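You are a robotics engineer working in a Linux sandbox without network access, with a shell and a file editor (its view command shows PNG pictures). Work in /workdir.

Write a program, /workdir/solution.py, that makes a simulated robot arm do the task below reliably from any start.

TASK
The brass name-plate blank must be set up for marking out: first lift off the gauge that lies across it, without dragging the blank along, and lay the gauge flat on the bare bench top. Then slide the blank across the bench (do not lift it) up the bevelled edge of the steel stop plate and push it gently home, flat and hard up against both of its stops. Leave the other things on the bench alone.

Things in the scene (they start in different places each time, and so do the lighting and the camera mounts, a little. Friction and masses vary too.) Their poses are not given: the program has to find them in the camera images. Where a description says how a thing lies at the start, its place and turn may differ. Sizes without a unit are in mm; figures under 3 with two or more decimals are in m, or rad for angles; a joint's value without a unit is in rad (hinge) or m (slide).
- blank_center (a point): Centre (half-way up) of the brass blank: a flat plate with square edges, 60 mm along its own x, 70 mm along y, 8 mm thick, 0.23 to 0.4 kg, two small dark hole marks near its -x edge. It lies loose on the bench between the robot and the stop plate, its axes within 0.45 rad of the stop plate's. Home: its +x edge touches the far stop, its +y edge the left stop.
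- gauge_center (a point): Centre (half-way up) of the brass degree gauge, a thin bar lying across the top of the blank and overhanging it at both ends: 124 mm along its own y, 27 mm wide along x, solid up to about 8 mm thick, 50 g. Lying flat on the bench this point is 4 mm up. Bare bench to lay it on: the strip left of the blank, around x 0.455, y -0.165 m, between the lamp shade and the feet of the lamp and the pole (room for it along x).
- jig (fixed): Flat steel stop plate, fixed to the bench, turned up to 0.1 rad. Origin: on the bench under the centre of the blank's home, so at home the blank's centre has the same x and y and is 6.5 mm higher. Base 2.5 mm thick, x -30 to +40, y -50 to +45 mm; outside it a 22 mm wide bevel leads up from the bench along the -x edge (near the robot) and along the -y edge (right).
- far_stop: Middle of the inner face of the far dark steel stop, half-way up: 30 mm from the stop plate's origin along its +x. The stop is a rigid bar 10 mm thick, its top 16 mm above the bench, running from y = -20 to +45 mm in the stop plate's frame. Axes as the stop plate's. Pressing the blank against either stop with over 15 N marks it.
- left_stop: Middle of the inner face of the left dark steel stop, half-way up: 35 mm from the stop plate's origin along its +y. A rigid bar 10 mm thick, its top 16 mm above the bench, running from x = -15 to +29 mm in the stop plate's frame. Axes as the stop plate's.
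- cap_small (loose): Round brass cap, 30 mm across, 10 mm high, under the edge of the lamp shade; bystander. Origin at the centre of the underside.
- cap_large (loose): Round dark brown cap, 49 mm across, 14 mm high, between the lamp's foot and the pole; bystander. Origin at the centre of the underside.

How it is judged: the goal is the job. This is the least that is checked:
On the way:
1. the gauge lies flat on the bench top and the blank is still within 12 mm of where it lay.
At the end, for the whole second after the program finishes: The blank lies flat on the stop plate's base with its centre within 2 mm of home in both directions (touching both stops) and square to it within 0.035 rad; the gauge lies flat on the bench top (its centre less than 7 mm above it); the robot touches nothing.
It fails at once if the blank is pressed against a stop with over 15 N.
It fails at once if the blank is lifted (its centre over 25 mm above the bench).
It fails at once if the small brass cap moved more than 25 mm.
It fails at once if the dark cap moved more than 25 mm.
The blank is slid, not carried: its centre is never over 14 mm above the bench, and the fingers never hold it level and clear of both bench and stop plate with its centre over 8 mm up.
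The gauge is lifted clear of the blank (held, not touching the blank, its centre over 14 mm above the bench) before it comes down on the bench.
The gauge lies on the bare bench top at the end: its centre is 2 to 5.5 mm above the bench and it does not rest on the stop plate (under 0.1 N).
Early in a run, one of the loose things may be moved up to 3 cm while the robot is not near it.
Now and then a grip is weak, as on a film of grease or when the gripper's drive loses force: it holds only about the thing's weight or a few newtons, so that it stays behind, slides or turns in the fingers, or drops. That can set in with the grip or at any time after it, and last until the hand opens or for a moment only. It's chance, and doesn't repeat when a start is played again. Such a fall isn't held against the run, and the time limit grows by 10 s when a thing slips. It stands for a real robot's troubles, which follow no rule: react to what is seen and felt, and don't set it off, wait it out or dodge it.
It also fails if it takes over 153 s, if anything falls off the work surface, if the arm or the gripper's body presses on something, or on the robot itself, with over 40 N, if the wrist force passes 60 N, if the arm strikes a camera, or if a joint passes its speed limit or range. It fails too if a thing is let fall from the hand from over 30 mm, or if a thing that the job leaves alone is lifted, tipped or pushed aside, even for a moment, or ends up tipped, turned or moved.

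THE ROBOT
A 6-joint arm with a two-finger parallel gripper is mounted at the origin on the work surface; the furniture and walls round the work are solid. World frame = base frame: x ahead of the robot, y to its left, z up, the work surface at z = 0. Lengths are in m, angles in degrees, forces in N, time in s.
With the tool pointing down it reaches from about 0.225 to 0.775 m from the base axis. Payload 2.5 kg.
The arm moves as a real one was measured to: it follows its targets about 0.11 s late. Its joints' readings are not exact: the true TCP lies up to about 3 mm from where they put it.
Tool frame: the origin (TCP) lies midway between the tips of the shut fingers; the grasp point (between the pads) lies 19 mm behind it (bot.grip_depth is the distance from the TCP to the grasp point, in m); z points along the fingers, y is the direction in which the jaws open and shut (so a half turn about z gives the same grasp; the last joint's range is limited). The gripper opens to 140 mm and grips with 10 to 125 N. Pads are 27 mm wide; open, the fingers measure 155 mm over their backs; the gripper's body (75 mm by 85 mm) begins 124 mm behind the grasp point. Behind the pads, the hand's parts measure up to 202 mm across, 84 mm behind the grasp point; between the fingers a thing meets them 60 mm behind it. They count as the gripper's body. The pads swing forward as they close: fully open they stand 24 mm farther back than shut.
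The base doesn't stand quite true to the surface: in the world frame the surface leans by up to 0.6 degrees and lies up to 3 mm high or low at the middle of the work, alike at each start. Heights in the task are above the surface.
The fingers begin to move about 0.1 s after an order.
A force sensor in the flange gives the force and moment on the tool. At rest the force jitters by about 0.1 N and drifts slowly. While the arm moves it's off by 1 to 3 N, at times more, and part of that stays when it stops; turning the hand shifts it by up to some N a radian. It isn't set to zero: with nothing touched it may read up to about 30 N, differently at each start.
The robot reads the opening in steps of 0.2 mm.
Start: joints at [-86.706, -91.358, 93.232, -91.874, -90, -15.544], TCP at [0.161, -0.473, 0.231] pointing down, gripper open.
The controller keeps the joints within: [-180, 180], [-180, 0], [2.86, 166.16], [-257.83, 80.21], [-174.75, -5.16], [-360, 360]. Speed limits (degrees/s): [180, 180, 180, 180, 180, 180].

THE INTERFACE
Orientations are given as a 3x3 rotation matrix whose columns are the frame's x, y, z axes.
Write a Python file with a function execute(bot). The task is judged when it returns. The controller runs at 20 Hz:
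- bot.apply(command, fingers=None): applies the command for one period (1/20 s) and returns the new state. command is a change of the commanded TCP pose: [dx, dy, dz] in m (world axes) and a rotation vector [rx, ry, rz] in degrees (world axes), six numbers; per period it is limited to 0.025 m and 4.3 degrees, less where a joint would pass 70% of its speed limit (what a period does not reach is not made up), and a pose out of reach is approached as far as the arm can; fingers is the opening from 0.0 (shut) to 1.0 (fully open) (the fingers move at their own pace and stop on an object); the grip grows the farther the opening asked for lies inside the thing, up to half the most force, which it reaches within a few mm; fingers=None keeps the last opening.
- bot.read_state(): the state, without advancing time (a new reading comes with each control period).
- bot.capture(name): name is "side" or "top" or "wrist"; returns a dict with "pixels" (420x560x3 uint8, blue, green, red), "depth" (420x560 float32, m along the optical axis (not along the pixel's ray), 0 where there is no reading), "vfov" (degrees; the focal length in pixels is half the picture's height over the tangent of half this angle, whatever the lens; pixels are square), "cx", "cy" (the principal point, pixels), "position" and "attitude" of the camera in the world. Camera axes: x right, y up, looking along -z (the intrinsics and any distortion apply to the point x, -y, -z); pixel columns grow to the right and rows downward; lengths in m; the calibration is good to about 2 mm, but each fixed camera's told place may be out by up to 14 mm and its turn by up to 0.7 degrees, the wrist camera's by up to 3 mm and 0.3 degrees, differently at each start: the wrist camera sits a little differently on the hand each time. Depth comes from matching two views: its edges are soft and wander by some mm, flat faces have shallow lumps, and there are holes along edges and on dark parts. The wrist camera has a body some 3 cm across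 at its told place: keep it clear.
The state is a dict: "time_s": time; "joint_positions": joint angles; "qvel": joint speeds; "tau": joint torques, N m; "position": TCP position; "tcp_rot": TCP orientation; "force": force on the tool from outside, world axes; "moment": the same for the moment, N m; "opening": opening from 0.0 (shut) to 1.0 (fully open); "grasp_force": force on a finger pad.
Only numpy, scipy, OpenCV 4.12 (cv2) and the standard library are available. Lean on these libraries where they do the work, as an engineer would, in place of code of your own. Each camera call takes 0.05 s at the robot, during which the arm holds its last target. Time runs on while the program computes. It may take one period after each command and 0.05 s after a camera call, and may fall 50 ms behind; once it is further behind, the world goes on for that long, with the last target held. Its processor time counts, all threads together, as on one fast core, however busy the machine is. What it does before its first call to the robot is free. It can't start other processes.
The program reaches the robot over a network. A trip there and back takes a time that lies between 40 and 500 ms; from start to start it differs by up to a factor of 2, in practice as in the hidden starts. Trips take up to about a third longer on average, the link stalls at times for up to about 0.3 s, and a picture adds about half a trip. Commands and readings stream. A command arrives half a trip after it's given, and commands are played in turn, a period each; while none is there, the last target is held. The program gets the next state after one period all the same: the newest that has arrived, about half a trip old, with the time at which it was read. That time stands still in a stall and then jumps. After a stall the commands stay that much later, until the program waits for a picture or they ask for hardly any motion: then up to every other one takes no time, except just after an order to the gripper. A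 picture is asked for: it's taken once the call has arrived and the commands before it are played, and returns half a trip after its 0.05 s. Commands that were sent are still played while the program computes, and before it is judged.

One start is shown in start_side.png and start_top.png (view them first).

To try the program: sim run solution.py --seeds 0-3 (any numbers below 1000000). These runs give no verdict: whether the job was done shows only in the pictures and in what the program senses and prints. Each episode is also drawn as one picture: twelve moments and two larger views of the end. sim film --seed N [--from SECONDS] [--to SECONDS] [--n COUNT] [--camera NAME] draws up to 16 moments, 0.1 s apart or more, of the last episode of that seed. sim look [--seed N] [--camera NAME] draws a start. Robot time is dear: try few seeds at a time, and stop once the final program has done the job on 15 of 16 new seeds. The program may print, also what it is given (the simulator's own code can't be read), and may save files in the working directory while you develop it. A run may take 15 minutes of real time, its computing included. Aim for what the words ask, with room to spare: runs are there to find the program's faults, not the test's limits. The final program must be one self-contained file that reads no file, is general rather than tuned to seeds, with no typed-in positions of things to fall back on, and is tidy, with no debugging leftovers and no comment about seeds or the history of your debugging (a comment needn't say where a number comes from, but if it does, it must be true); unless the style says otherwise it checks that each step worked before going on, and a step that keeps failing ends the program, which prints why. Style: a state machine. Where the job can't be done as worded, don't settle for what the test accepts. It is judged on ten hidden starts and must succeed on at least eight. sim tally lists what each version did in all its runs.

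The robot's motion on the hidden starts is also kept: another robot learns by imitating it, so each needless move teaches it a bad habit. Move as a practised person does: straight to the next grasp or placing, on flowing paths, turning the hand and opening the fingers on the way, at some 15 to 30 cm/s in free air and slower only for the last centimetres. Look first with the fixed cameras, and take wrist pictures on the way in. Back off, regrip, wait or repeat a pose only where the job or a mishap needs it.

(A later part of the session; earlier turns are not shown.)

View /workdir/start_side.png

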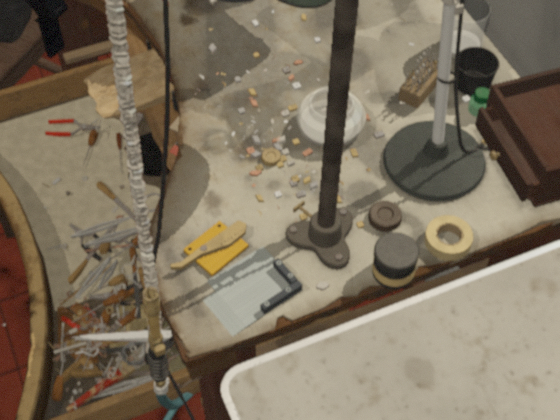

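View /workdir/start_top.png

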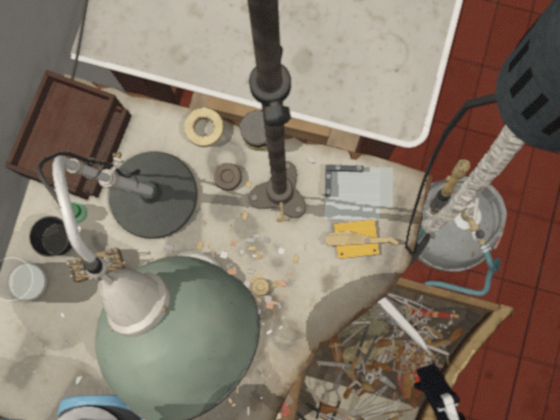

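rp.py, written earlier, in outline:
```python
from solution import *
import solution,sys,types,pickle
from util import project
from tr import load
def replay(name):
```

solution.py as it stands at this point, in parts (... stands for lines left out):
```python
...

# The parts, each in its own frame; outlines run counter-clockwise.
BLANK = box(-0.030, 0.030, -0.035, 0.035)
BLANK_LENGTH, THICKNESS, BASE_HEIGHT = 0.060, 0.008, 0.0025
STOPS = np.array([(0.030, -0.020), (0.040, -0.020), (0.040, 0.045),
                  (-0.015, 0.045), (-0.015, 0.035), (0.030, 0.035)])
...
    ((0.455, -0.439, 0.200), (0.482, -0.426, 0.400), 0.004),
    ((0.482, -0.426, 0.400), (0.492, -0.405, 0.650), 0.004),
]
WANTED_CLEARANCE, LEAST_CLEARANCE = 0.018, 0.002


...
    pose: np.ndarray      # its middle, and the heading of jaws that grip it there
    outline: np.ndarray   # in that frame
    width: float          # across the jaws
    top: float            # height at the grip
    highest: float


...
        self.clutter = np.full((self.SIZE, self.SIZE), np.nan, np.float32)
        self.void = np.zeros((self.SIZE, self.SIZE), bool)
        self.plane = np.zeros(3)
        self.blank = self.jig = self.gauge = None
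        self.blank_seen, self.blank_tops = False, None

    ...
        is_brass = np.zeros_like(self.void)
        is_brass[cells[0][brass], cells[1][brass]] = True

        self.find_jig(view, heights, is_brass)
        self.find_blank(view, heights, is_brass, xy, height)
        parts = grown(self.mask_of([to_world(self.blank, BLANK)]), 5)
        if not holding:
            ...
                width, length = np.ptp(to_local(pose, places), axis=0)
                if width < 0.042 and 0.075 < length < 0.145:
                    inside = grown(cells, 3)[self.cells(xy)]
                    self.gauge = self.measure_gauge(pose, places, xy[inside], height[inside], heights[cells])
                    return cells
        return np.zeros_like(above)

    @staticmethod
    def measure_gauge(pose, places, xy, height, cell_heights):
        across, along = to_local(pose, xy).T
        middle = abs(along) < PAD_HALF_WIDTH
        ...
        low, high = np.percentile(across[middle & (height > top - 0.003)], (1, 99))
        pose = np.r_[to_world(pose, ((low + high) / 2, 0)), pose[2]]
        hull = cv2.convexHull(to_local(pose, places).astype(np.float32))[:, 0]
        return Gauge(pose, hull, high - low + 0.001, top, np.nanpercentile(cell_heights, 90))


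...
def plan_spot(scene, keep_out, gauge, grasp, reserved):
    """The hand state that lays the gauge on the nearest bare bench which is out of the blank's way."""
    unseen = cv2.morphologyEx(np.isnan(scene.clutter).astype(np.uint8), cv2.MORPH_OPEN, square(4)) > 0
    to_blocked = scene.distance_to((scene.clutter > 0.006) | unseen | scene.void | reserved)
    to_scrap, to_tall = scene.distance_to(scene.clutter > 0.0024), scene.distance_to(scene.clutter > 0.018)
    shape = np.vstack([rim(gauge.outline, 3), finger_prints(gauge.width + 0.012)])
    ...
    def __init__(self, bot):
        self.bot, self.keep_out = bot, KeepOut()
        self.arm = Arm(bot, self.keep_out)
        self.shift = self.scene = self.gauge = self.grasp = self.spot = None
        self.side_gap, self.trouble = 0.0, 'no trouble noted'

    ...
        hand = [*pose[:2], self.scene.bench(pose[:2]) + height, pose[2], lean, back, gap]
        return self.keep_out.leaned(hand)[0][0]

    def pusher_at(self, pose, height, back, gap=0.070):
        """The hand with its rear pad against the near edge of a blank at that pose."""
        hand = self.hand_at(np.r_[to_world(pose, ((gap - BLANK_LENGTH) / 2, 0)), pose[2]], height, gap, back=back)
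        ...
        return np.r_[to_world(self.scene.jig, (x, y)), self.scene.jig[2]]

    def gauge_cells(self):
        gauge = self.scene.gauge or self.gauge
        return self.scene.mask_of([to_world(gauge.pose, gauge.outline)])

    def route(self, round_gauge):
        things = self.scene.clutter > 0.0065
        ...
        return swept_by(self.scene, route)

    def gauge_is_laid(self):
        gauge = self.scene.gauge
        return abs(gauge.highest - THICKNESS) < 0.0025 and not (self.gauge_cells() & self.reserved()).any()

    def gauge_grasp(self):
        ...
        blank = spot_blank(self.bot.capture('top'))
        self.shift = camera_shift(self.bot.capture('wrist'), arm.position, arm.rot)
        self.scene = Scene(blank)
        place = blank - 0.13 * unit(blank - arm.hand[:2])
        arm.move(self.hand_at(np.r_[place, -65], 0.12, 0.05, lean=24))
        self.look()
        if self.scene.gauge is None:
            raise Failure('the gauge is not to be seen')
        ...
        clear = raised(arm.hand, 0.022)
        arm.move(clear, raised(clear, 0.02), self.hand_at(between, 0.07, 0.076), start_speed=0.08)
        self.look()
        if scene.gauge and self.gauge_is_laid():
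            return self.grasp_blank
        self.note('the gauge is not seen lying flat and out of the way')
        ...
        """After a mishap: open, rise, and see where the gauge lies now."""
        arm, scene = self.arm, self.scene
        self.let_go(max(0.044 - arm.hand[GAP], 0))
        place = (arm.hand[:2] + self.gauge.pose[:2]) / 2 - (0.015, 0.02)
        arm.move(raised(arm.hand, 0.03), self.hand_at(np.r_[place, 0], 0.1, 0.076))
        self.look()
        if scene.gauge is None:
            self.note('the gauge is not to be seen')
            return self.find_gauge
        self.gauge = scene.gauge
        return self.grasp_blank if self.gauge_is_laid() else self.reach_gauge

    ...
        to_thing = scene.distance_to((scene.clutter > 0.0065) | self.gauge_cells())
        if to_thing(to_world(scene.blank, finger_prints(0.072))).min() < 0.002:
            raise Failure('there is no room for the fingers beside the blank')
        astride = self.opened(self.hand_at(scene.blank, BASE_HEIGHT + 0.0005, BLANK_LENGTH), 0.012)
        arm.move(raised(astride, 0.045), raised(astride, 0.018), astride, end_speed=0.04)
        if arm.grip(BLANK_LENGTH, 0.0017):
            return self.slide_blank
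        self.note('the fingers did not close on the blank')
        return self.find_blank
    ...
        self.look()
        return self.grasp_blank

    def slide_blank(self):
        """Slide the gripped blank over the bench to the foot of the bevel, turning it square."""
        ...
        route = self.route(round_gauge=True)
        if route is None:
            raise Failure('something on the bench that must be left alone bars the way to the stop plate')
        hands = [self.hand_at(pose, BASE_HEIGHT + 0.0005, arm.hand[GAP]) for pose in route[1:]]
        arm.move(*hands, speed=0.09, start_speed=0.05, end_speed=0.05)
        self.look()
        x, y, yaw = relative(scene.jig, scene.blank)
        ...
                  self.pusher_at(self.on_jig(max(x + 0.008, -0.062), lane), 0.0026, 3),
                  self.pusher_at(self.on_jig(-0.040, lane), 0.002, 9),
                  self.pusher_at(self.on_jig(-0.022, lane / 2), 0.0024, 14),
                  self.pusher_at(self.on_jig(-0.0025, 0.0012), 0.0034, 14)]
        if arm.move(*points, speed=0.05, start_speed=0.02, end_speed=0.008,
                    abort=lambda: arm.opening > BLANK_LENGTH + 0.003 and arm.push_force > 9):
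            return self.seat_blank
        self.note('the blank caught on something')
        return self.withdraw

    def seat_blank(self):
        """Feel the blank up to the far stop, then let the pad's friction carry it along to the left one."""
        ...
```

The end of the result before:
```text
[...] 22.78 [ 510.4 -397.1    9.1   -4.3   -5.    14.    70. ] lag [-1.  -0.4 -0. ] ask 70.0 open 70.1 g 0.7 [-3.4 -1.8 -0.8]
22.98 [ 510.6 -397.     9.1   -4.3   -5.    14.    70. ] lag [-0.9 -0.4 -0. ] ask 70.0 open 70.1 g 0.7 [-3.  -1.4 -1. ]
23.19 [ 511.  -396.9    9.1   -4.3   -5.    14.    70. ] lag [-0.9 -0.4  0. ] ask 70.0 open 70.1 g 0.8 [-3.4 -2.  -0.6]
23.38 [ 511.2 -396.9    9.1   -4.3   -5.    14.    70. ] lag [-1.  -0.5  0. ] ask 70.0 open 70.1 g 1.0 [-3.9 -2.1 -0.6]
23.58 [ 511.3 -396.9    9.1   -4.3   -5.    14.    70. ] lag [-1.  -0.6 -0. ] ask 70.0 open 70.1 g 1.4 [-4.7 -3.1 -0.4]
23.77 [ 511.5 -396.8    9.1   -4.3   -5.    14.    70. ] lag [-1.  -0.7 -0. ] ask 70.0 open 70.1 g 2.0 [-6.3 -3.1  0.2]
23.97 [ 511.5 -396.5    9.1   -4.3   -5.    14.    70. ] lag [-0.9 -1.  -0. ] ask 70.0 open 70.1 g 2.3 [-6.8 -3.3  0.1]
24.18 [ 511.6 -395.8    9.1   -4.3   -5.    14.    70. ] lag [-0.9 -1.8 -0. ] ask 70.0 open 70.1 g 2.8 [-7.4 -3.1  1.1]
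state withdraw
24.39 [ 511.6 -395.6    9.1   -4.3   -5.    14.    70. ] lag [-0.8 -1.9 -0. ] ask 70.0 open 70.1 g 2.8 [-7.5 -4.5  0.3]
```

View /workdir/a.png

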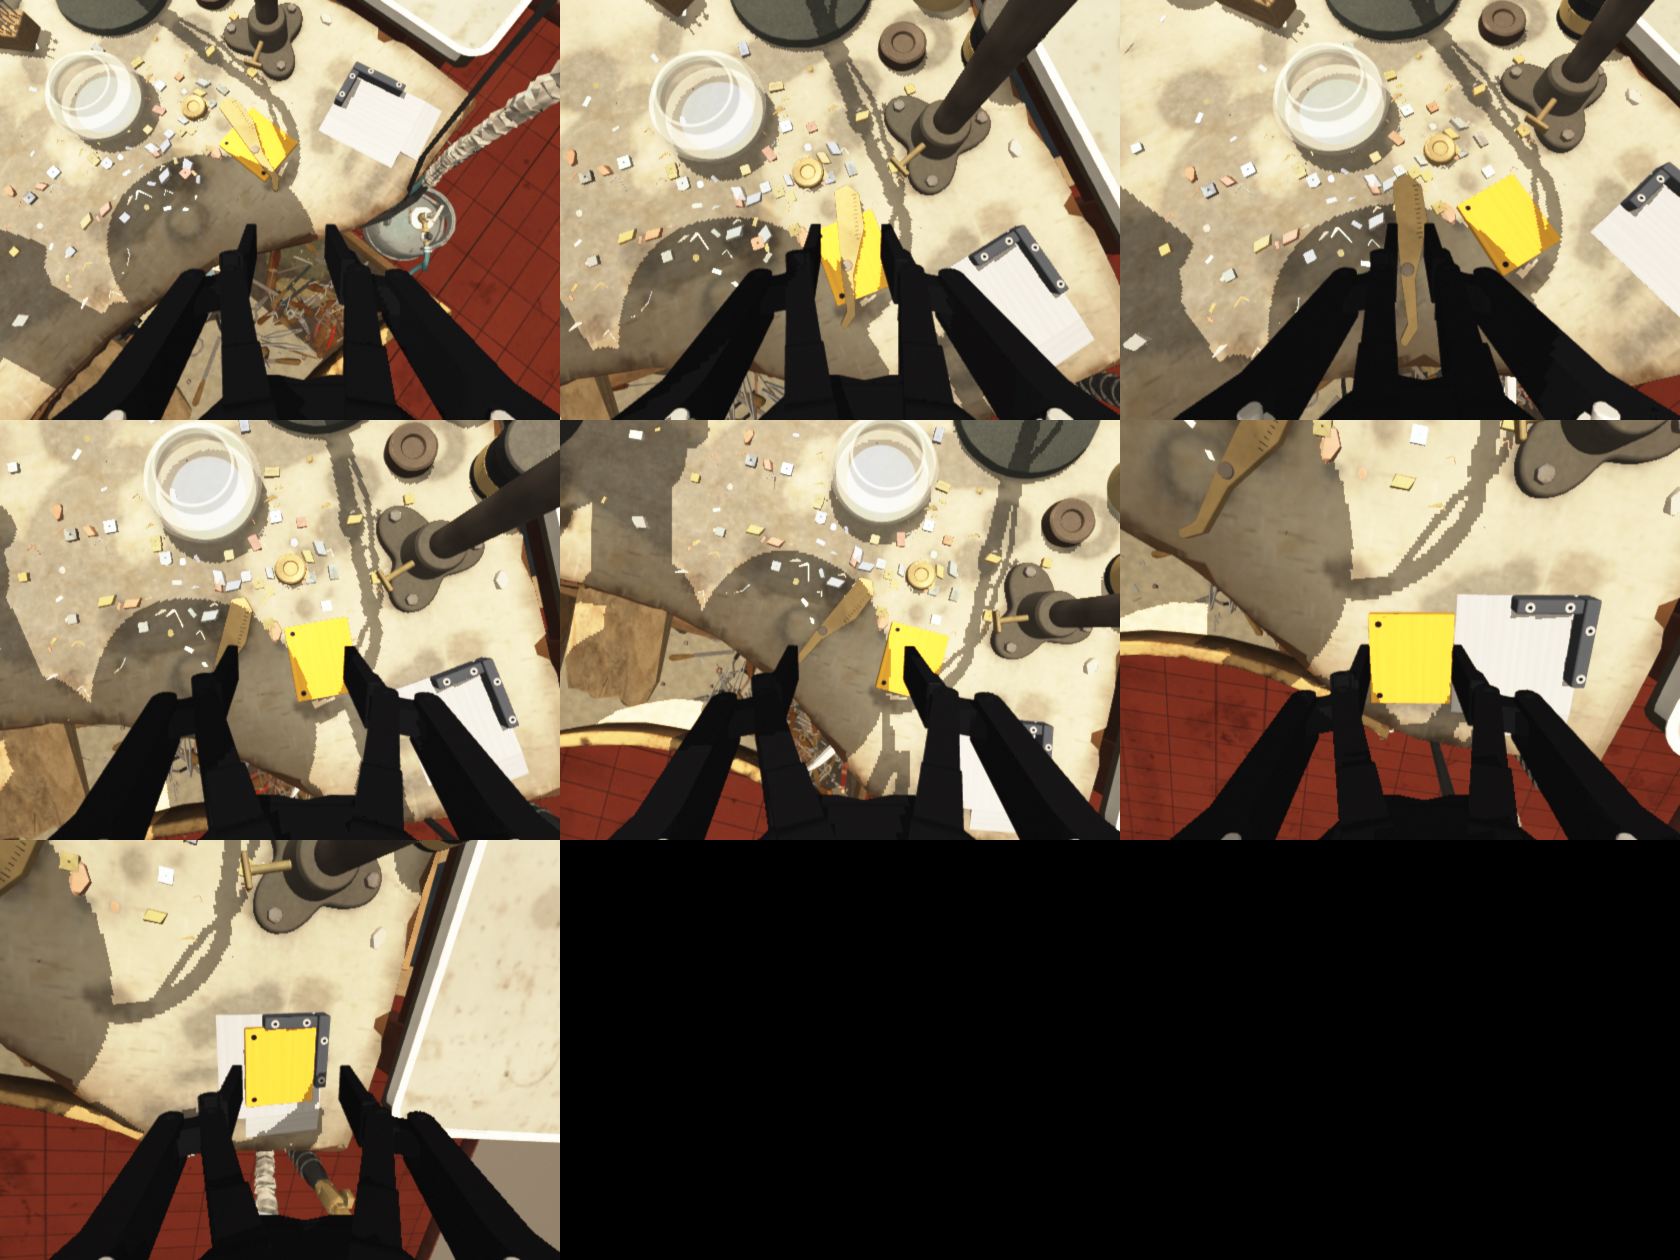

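```bash
cd /workdir; python - <<'E'
s=open('solution.py').read()
def rep(a,b):
    global s
    assert s.count(a)==1,a
    s=s.replace(a,b)
rep('''        place = blank - 0.13 * unit(blank - arm.hand[:2])
        arm.move(self.hand_at(np.r_[place, -65], 0.12, 0.05, lean=24))
''','''        self.overview = self.hand_at(np.array([blank[0] - 0.11, GATE_Y, -60]), 0.12, 0.05, lean=22)
        arm.move(self.overview)
''')
rep("WANTED_CLEARANCE, LEAST","GATE_Y = -0.38   # the middle of the way in between lamp and shaft\nWANTED_CLEARANCE, LEAST")
rep("self.shift = self.scene = self.gauge","self.shift = self.scene = self.overview = self.gauge")
rep("        self.find_jig(view, heights, is_brass)\n","        self.brass_heights = np.where(is_brass, heights, np.nan)\n        self.find_jig(view, heights, is_brass)\n")
rep("self.blank = self.jig = self.gauge = None","self.blank = self.jig = self.gauge = self.brass_heights = None")
rep('''        gauge = self.scene.gauge
        return abs(gauge.highest - THICKNESS) < 0.0025 and not (self.gauge_cells() & self.reserved()).any()
''','''        """Flat on the bench and out of the blank's way, judged by as much of it as the fingers leave in view."""
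        cells = self.gauge_cells()
        heights = self.scene.brass_heights[grown(cells, 3)]
        heights = heights[heights > 0.005]
        return (len(heights) * Scene.CELL ** 2 > 0.0005 and abs(np.percentile(heights, 90) - THICKNESS) < 0.0025
                and not (cells & self.reserved()).any())
''')
rep("    top: float            # height at the grip\n    highest: float\n","    top: float            # height at the grip\n")
rep("xy[inside], height[inside], heights[cells])","xy[inside], height[inside])")
rep("def measure_gauge(pose, places, xy, height, cell_heights):","def measure_gauge(pose, places, xy, height):")
rep(", top, np.nanpercentile(cell_heights, 90))",", top)")
rep("        if scene.gauge and self.gauge_is_laid():","        if self.gauge_is_laid():")
rep('''        place = (arm.hand[:2] + self.gauge.pose[:2]) / 2 - (0.015, 0.02)
        arm.move(raised(arm.hand, 0.03), self.hand_at(np.r_[place, 0], 0.1, 0.076))
        self.look()
        if scene.gauge is None:
            self.note('the gauge is not to be seen')
            return self.find_gauge
''','''        place = (arm.hand[:2] + self.gauge.pose[:2]) / 2 - (0.015, 0.03)
        arm.move(raised(arm.hand, 0.03), self.hand_at(np.r_[place, 0], 0.09, 0.076))
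        self.look()
        if scene.gauge is None:
            arm.move(self.overview)
            self.look()
        if scene.gauge is None:
            raise Failure('the gauge is not to be seen')
''')
rep('''    def pusher_at(''','''    def slider_at(self, pose):
        """The hand shut on a blank at that pose.  A leaning pad reaches lower, so that its grip stays level."""
        hand = self.hand_at(pose, BASE_HEIGHT + 0.0009, BLANK_LENGTH)
        prints = to_local(self.scene.jig, to_world(pose, finger_prints(0.072)))
        over_bevel = np.clip(prints[:, 0].max() - PLATE[0, 0], 0, BEVEL_WIDTH) / BEVEL_WIDTH
        return raised(hand, -min(0.008 * abs(np.sin(np.radians(hand[LEAN]))), 0.0022 * (1 - over_bevel)))

    def pusher_at(''')
rep("BLANK_LENGTH, THICKNESS, BASE_HEIGHT = 0.060, 0.008, 0.0025","BLANK_LENGTH, THICKNESS, BASE_HEIGHT, BEVEL_WIDTH = 0.060, 0.008, 0.0025, 0.022")
rep("self.opened(self.hand_at(scene.blank, BASE_HEIGHT + 0.0005, BLANK_LENGTH), 0.012)","self.opened(self.slider_at(scene.blank), 0.012)")
rep('''        hands = [self.hand_at(pose, BASE_HEIGHT + 0.0005, arm.hand[GAP]) for pose in route[1:]]
        arm.move(*hands, speed''','''        arm.move(*map(self.slider_at, route[1:]), speed''')
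rep("self.on_jig(-0.0025, 0.0012)","self.on_jig(-0.0016, 0.0014)")
rep("| unseen | scene.void | reserved)","| unseen | grown(scene.void, 7) | reserved)")
open('solution.py','w').write(s)
w=open('wrap.txt').read().replace("g.width, g.top, g.highest","g.width, g.top");open('wrap.txt','w').write(w)
E
cat > mock.py <<'E'
import sys,copy,time,pickle
from solution import *
import solution as S
from rp import replay
np.set_printoptions(precision=1,suppress=True,linewidth=200)
KO=KeepOut();S.KeepOut=lambda:KO
for c,v,sc,h in replay('r296803'):
    if sc.gauge and sc.gauge.top>0.014: G0=copy.deepcopy(sc.gauge);base=copy.deepcopy(sc)
for c,v,sc2,h in replay('r279807'):
    if sc2.gauge and sc2.gauge.top>0.014: b2=copy.deepcopy(sc2)
idx=base.origin+base.CELL*np.moveaxis(np.indices((260,260)),0,-1)
cl=base.clutter.copy();cl=np.where(np.isnan(cl),b2.clutter[b2.cells(idx)],cl);void=base.void|b2.void[b2.cells(idx)]
cl[(np.linalg.norm(idx-[0.405,-0.235],axis=-1)<0.03)&(cl>0.004)]=0
cl[(idx[...,0]>0.48)&(idx[...,1]<-0.30)&(idx[...,1]>-0.44)&(cl>-1)]=0
class Bot:
    def __init__(s):
        s.st=dict(position=np.array([0.1615,-0.4732,0.2312]),tcp_rot=Rotation.from_euler('z',-161.16,degrees=True).as_matrix()@JAWS_ALONG_X,opening=1.,grasp_force=0,time_s=0,force=np.zeros(3));s.H=[];s.mx=np.zeros(2)
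    def read_state(s):return s.st
    def capture(s,n):s.st['time_s']+=0.6
    def apply(s,c,f):
        s.mx=np.maximum(s.mx,[np.linalg.norm(c[:3]),np.linalg.norm(c[3:])]);a=s.job.arm
        s.st=dict(s.st,position=s.st['position']+c[:3],opening=f+(0.001/0.14 if a.squeeze else 0),grasp_force=20 if a.squeeze else (3 if s.name=='seat_blank' else 0),time_s=s.st['time_s']+.05);s.H.append((s.name,a.hand));return s.st
def visible(hand,pts):
    (p,),(R,)=tcp_poses(hand);eye=p+R@[0.082,-0.0065,-0.223];a=np.radians(13.9);fw=R@[-np.sin(a),0,np.cos(a)];up=R@[np.cos(a),0,np.sin(a)]
    d=pts-eye;ok=(abs(d@up/(d@fw))<0.63)&(abs(d@R[:,1]/(d@fw))<0.85)
    C,r=robot_balls(hand[None]);C=np.r_[C[0,33:],[p-0.178*R[:,2]]];r=np.r_[r[33:]+0.004,0.036];u=unit(d);t=(C-eye)@u.T
    return ok&~(np.sqrt(np.maximum(((C-eye)**2).sum(1)[:,None]-t**2,0))<r[:,None]).any(0)
def one(seed,draw=None):
    r=np.random.default_rng(seed)
    while True:
        jig=np.array([r.uniform(.5,.56),r.uniform(-.405,-.345),r.uniform(-5.7,5.7)]);bl=np.array([r.uniform(.39,.47),r.uniform(-.42,-.28),jig[2]+r.uniform(-25,25)])
        cap=np.array([r.uniform(.36,.44),r.uniform(-.25,-.17)]);gp=np.r_[to_world(bl,(r.uniform(-8,8)/1e3,r.uniform(8,22)/1e3)),bl[2]+r.uniform(-26,26)]
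        if to_local(jig,to_world(bl,BLANK))[:,0].max()<-0.045 and np.linalg.norm(np.r_[to_world(bl,rim(BLANK)),to_world(gp,rim(G0.outline))]-cap,axis=1).min()>0.02 and base.distance_to(void)(to_world(bl,BLANK)).min()>0.002:break
    sc=copy.deepcopy(base);sc.void=void;sc.clutter=cl.copy();sc.clutter[np.linalg.norm(idx-cap,axis=-1)<0.016]=0.01;sc.clutter[sc.mask_of([to_world(jig,STOPS)])]=0.016
    sc.jig,sc.blank,sc.gauge=jig,bl.copy(),copy.deepcopy(G0);sc.gauge.pose=gp.copy()
    S.spot_blank=lambda s:bl[:2]+r.uniform(-.02,.02,2);S.camera_shift=lambda *a:0
    class Sc(Scene):
        def __new__(cls,c):return sc
    S.Scene=Sc
    b=Bot();j=Job(b);b.job=j;info={}
    def look(holding=False):
        b.capture('');n=b.name;h=j.arm.hand
        if n=='survey':
            P=np.r_[to_world(jig,rim(STOPS)),to_world(bl,rim(BLANK))];info['vs']=visible(h,np.c_[P,np.full(len(P),.015)]).mean()
        if n=='lay_gauge':
            sc.gauge=copy.deepcopy(j.gauge);sc.brass_heights=np.where(j.gauge_cells(),0.008,np.nan);info['spot']=j.spot.copy();info['dl']=j.spot[LEAN]-j.grasp[LEAN]
            P=idx[j.gauge_cells()];info['vg']=visible(h,np.c_[P,np.full(len(P),.012)]).mean();P=to_world(bl,rim(BLANK));info['vb']=visible(h,np.c_[P,np.full(len(P),.012)]).mean()
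        if n=='slide_blank':sc.blank=h[[X,Y,YAW]]
        if n=='withdraw':sc.blank=jig;sc.blank_tops=np.full(4,0.0105)
    j.look=look;st=j.survey;err=None
    try:
        for k in range(14):
            b.name=st.__name__;st=st()
            if not st:break
    except Failure as e:err=(b.name,str(e))
    H=np.array([h for n,h in b.H]);c=KO.clearance(H)[:,0];k=c.argmin()
    return dict(seed=seed,err=err,c=c[k],at=b.H[k][0],t=b.st['time_s'],jig=jig,bl=bl,gp=gp,cap=cap,mx=b.mx,H=H,sc=sc,**info)
if __name__=='__main__':
    import io,contextlib
    with contextlib.redirect_stdout(io.StringIO()):res=[one(s) for s in range(int(sys.argv[1]))]
    m=[1e3,1e3,1]
    for o in res:
        if o['err'] or o['c']<0.008 or o.get('vg',1)<0.35 or o.get('vb',1)<0.5 or o['vs']<0.9:print(o['seed'],o['err'],'clr %.0f'%(o['c']*1e3),o['at'],o['jig']*m,o['bl']*m,o['gp'][2].round(),o['cap']*1e3,*['%s %.2f'%(k,o.get(k,-1)) for k in('vs','vg','vb')])
    print('fail',sum(bool(o['err']) for o in res),'clr',np.percentile([o['c']*1e3 for o in res],[0,10,50]),'t',np.mean([o['t'] for o in res]),'dl',np.percentile([o['dl'] for o in res if 'dl' in o],[0,10,50,90,100]),np.max([o['mx'] for o in res],0)*[1e3,1])
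    ims=[]
    for o in res[:24]:
        sc=o['sc'];im=cv2.applyColorMap(np.clip(np.nan_to_num(sc.clutter,nan=-1)/0.02*200+30,0,255).astype(np.uint8),cv2.COLORMAP_BONE);im[sc.void]=(0,0,80)
        f=lambda P:np.column_stack(sc.cells(P)[::-1]).astype(np.int32)
        cv2.polylines(im,[f(to_world(o['bl'],BLANK)),f(to_world(o['gp'],G0.outline))],1,(0,255,255));cv2.polylines(im,[f(to_world(o['jig'],PLATE))],1,(255,255,255));cv2.polylines(im,[f(o['H'][:,:2])],0,(0,255,0))
        if 'spot' in o:cv2.polylines(im,[f(to_world(o['spot'][[X,Y,YAW]],G0.outline))],1,(255,0,255))
        ims.append(cv2.resize(im[::-1,::-1][30:230,10:220],None,fx=1.5,fy=1.5))
    cv2.imwrite('a.png',np.vstack([np.hstack(ims[i:i+6]) for i in range(0,24,6)]))
E
export OMP_NUM_THREADS=1 OPENBLAS_NUM_THREADS=1; time python mock.py 150
```

View /workdir/a.png

```text
0 ('grasp_gauge', 'something on the bench that must be left alone bars the way to the stop plate') clr 28 reach_gauge [ 538.2 -388.8   -5.2] [ 391.3 -306.1   15.4] 32.0 [ 408.5 -191.6] vs 0.97 vg -1.00 vb -1.00
3 ('grasp_gauge', 'something on the bench that must be left alone bars the way to the stop plate') clr 22 reach_gauge [ 555.9 -392.6    1.5] [ 413.9 -316.2   12.6] 29.0 [ 377.5 -183.6] vs 1.00 vg -1.00 vb -1.00
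6 None clr 7 reach_gauge [ 553.2 -377.8    0.4] [ 467.6 -381.4   20.2] 39.0 [ 388.9 -225. ] vs 1.00 vg 0.81 vb 0.77
11 ('grasp_gauge', 'something on the bench that must be left alone bars the way to the stop plate') clr 20 reach_gauge [ 507.7 -375.     1.2] [ 392.3 -399.3   22.6] 16.0 [ 365.6 -239.6] vs 1.00 vg -1.00 vb -1.00
12 ('grasp_gauge', 'something on the bench that must be left alone bars the way to the stop plate') clr 18 reach_gauge [ 515.  -348.2   -3.5] [ 404.3 -371.   -17. ] -43.0 [ 413.6 -240.8] vs 1.00 vg -1.00 vb -1.00
18 ('grasp_gauge', 'something on the bench that must be left alone bars the way to the stop plate') clr 39 reach_gauge [ 524.  -362.    -2.5] [ 396.6 -284.2    0.7] -9.0 [ 411.5 -203.9] vs 1.00 vg -1.00 vb -1.00
22 ('grasp_gauge', 'something on the bench that must be left alone bars the way to the stop plate') clr 39 reach_gauge [ 503.  -376.4   -1.9] [ 407.3 -308.4   -5.9] -22.0 [ 368.3 -220.5] vs 1.00 vg -1.00 vb -1.00
25 None clr 7 push_blank [ 509.6 -405.    -3.2] [ 419.4 -419.7  -18.6] -5.0 [ 439.3 -187. ] vs 1.00 vg 0.97 vb 0.79
27 ('grasp_gauge', 'something on the bench that must be left alone bars the way to the stop plate') clr 35 reach_gauge [ 541.9 -386.2   -4.3] [ 415.9 -289.6   10.2] 5.0 [ 360.8 -234.1] vs 1.00 vg -1.00 vb -1.00
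28 ('grasp_gauge', 'something on the bench that must be left alone bars the way to the stop plate') clr 16 reach_gauge [ 551.1 -351.9    3. ] [ 392.6 -413.    -5.5] -14.0 [ 430.1 -173.9] vs 0.99 vg -1.00 vb -1.00
30 ('grasp_gauge', 'something on the bench that must be left alone bars the way to the stop plate') clr 21 reach_gauge [ 538.6 -350.9   -1.2] [ 428.3 -312.6    4.3] 9.0 [ 419.5 -209.4] vs 1.00 vg -1.00 vb -1.00
34 ('reach_gauge', 'there is no room for the fingers beside the gauge') clr 73 survey [ 540.7 -359.3   -3.7] [ 459.5 -280.1   16.9] 7.0 [ 369.3 -219. ] vs 1.00 vg -1.00 vb -1.00
35 ('grasp_gauge', 'something on the bench that must be left alone bars the way to the stop plate') clr 27 reach_gauge [ 533.7 -397.8    1.5] [ 432.8 -300.9  -13.7] 2.0 [ 387.7 -237.6] vs 1.00 vg -1.00 vb -1.00
40 ('grasp_gauge', 'something on the bench that must be left alone bars the way to the stop plate') clr 37 reach_gauge [ 543.8 -363.4    5. ] [ 394.8 -323.3   26.2] 6.0 [ 398.1 -222.9] vs 0.93 vg -1.00 vb -1.00
41 ('grasp_gauge', 'something on the bench that must be left alone bars the way to the stop plate') clr 22 reach_gauge [ 557.2 -358.9   -4.3] [ 456.2 -301.1  -11.8] 0.0 [ 400.9 -201.8] vs 1.00 vg -1.00 vb -1.00
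42 ('grasp_gauge', 'something on the bench that must be left alone bars the way to the stop plate') clr 11 reach_gauge [ 546.4 -378.7    4.1] [ 445.8 -406.8   27.9] 21.0 [ 420.9 -187.1] vs 1.00 vg -1.00 vb -1.00
44 None clr 7 grasp_blank [ 524.7 -348.6    4.9] [ 447.2 -417.3   19.7] 38.0 [ 432.1 -208.1] vs 1.00 vg 1.00 vb 0.81
46 ('grasp_gauge', 'something on the bench that must be left alone bars the way to the stop plate') clr 28 reach_gauge [ 554.3 -400.4   -2.6] [ 439.7 -289.2  -23.3] -4.0 [ 410.3 -188. ] vs 1.00 vg -1.00 vb -1.00
47 ('grasp_gauge', 'something on the bench that must be left alone bars the way to the stop plate') clr 37 reach_gauge [ 544.5 -359.8   -0.4] [ 398.3 -284.6   -9.4] 4.0 [ 376.  -181.4] vs 1.00 vg -1.00 vb -1.00
50 ('grasp_gauge', 'something on the bench that must be left alone bars the way to the stop plate') clr 9 reach_gauge [ 547.2 -355.     0.5] [ 467.9 -386.8    7.9] 33.0 [ 365.2 -205.6] vs 1.00 vg -1.00 vb -1.00
51 ('grasp_gauge', 'something on the bench that must be left alone bars the way to the stop plate') clr 32 reach_gauge [ 556.5 -386.6   -2.8] [ 407.8 -309.9  -17. ] 4.0 [ 424.5 -191.4] vs 1.00 vg -1.00 vb -1.00
57 ('grasp_gauge', 'something on the bench that must be left alone bars the way to the stop plate') clr 18 reach_gauge [ 541.1 -376.9    3.9] [ 417.2 -364.9  -13.3] -30.0 [ 394.3 -191.9] vs 1.00 vg -1.00 vb -1.00
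58 ('grasp_gauge', 'something on the bench that must be left alone bars the way to the stop plate') clr 40 reach_gauge [ 518.5 -352.2   -2.9] [ 406.7 -301.6  -20.9] -19.0 [ 384.4 -238.9] vs 1.00 vg -1.00 vb -1.00
64 ('grasp_gauge', 'something on the bench that must be left alone bars the way to the stop plate') clr 36 reach_gauge [ 556.6 -373.6   -5. ] [ 415.5 -299.8  -25.7] -30.0 [ 438.8 -200. ] vs 1.00 vg -1.00 vb -1.00
65 ('grasp_gauge', 'something on the bench that must be left alone bars the way to the stop plate') clr 19 reach_gauge [ 501.5 -348.3   -0. ] [ 420.  -300.1    6.4] 32.0 [ 398.7 -177.3] vs 1.00 vg -1.00 vb -1.00
68 ('grasp_gauge', 'something on the bench that must be left alone bars the way to the stop plate') clr 30 reach_gauge [ 529.1 -354.1    2. ] [ 440.1 -283.4   11.6] -6.0 [ 370.4 -207.9] vs 1.00 vg -1.00 vb -1.00
72 ('grasp_gauge', 'something on the bench that must be left alone bars the way to the stop plate') clr 24 reach_gauge [ 520.9 -364.    -0.5] [ 430.7 -341.1   13.1] -7.0 [ 401.5 -187. ] vs 1.00 vg -1.00 vb -1.00
75 ('grasp_gauge', 'something on the bench that must be left alone bars the way to the stop plate') clr 18 reach_gauge [ 547.3 -358.4   -0.7] [ 467.6 -305.     4.1] 3.0 [ 361. -207.] vs 1.00 vg -1.00 vb -1.00
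76 None clr 8 reach_gauge [ 548.4 -345.9    2.1] [ 447.7 -409.1   -7.5] -24.0 [ 404.9 -172.7] vs 1.00 vg 0.94 vb 0.79
78 ('grasp_gauge', 'something on the bench that must be left alone bars the way to the stop plate') clr 27 reach_gauge [ 530.  -376.1    1.5] [ 428.1 -294.    -3.2] 14.0 [ 385.6 -178.8] vs 1.00 vg -1.00 vb -1.00
79 ('grasp_gauge', 'something on the bench that must be left alone bars the way to the stop plate') clr 18 reach_gauge [ 539.1 -349.5   -5. ] [ 429.8 -284.1    7.4] 28.0 [ 371.2 -203.5] vs 1.00 vg -1.00 vb -1.00
90 ('grasp_gauge', 'something on the bench that must be left alone bars the way to the stop plate') clr 34 reach_gauge [ 522.3 -364.1    0.2] [ 423.5 -322.5  -18.5] -38.0 [ 416.  -181.4] vs 1.00 vg -1.00 vb -1.00
91 ('grasp_gauge', 'something on the bench that must be left alone bars the way to the stop plate') clr 31 reach_gauge [ 517.  -350.4    3.6] [ 413.4 -303.1   23.9] 8.0 [ 382.7 -178.6] vs 1.00 vg -1.00 vb -1.00
97 ('grasp_gauge', 'something on the bench that must be left alone bars the way to the stop plate') clr 38 reach_gauge [ 510.1 -380.5    3.9] [ 394.5 -287.5  -20.7] -18.0 [ 381.7 -198.2] vs 1.00 vg -1.00 vb -1.00
98 None clr 12 reach_gauge [ 556.6 -353.9   -4.9] [ 413.3 -407.9  -12.4] -30.0 [ 382.4 -246.3] vs 0.89 vg 0.98 vb 0.81
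100 ('grasp_gauge', 'something on the bench that must be left alone bars the way to the stop plate') clr 29 reach_gauge [ 550.1 -369.2   -2.4] [ 393.4 -283.7    2.4] 27.0 [ 423.2 -177.2] vs 0.93 vg -1.00 vb -1.00
102 ('grasp_gauge', 'something on the bench that must be left alone bars the way to the stop plate') clr 36 reach_gauge [ 509.6 -369.8    3.7] [ 413.8 -324.1    1.9] -18.0 [ 431.3 -204.8] vs 1.00 vg -1.00 vb -1.00
103 ('grasp_gauge', 'something on the bench that must be left alone bars the way to the stop plate') clr 10 reach_gauge [ 544.4 -378.7    5.2] [ 414.8 -404.3   -7.1] -31.0 [ 364.5 -176.2] vs 1.00 vg -1.00 vb -1.00
106 ('grasp_gauge', 'something on the bench that must be left alone bars the way to the stop plate') clr 38 reach_gauge [ 558.9 -402.6   -4.3] [ 427.1 -285.   -22.4] -15.0 [ 386.  -234.7] vs 1.00 vg -1.00 vb -1.00
111 ('grasp_gauge', 'something on the bench that must be left alone bars the way to the stop plate') clr 38 reach_gauge [ 542.9 -400.3   -1. ] [ 421.8 -288.6  -10.7] -10.0 [ 408.7 -190.8] vs 1.00 vg -1.00 vb -1.00
115 ('reach_gauge', 'there is no way past the lamp, the pole and the hanging shaft') clr 93 survey [ 542.1 -368.8    0.5] [ 455.7 -419.9  -18.6] -37.0 [ 410.1 -217.2] vs 1.00 vg -1.00 vb -1.00
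116 ('grasp_gauge', 'something on the bench that must be left alone bars the way to the stop plate') clr 18 reach_gauge [ 510.7 -347.8    5. ] [ 391.8 -381.3   27.4] 36.0 [ 411.1 -201.3] vs 1.00 vg -1.00 vb -1.00
130 ('grasp_gauge', 'something on the bench that must be left alone bars the way to the stop plate') clr 33 reach_gauge [ 527.2 -400.3   -2.2] [ 422.6 -314.5   -4.4] -9.0 [ 360.8 -209.5] vs 1.00 vg -1.00 vb -1.00
136 ('grasp_gauge', 'something on the bench that must be left alone bars the way to the stop plate') clr 37 reach_gauge [ 506.9 -360.7    1.1] [ 410.1 -313.4   -9.6] -8.0 [ 400.4 -190.5] vs 1.00 vg -1.00 vb -1.00
137 ('grasp_gauge', 'something on the bench that must be left alone bars the way to the stop plate') clr 18 reach_gauge [ 551.5 -388.5   -0.8] [ 440.  -354.6   -2.1] 15.0 [ 405.5 -222.4] vs 1.00 vg -1.00 vb -1.00
143 ('grasp_gauge', 'something on the bench that must be left alone bars the way to the stop plate') clr 22 reach_gauge [ 547.2 -386.1    2.8] [ 448.5 -286.    10.2] 9.0 [ 397.5 -217. ] vs 1.00 vg -1.00 vb -1.00
145 ('grasp_gauge', 'something on the bench that must be left alone bars the way to the stop plate') clr 37 reach_gauge [ 536.  -388.9    4.2] [ 406.8 -296.7   13.3] 2.0 [ 381.7 -188.4] vs 1.00 vg -1.00 vb -1.00
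146 ('grasp_gauge', 'something on the bench that must be left alone bars the way to the stop plate') clr 31 reach_gauge [ 548.  -382.3   -0.9] [ 417.2 -293.4  -17.9] 5.0 [ 369.  -192.1] vs 1.00 vg -1.00 vb -1.00
147 ('grasp_gauge', 'something on the bench that must be left alone bars the way to the stop plate') clr 31 reach_gauge [ 559.4 -358.1    1.5] [ 434.  -311.4   -9.3] -5.0 [ 368.  -194.4] vs 1.00 vg -1.00 vb -1.00
fail 44 clr [ 6.6 11.2 16.7] t 13.869333333333397 dl [ 0.   2.5  9.  15.  21. ] [12.5  3.7]

real	0m19.687s
user	0m20.067s
sys	0m1.403s
```

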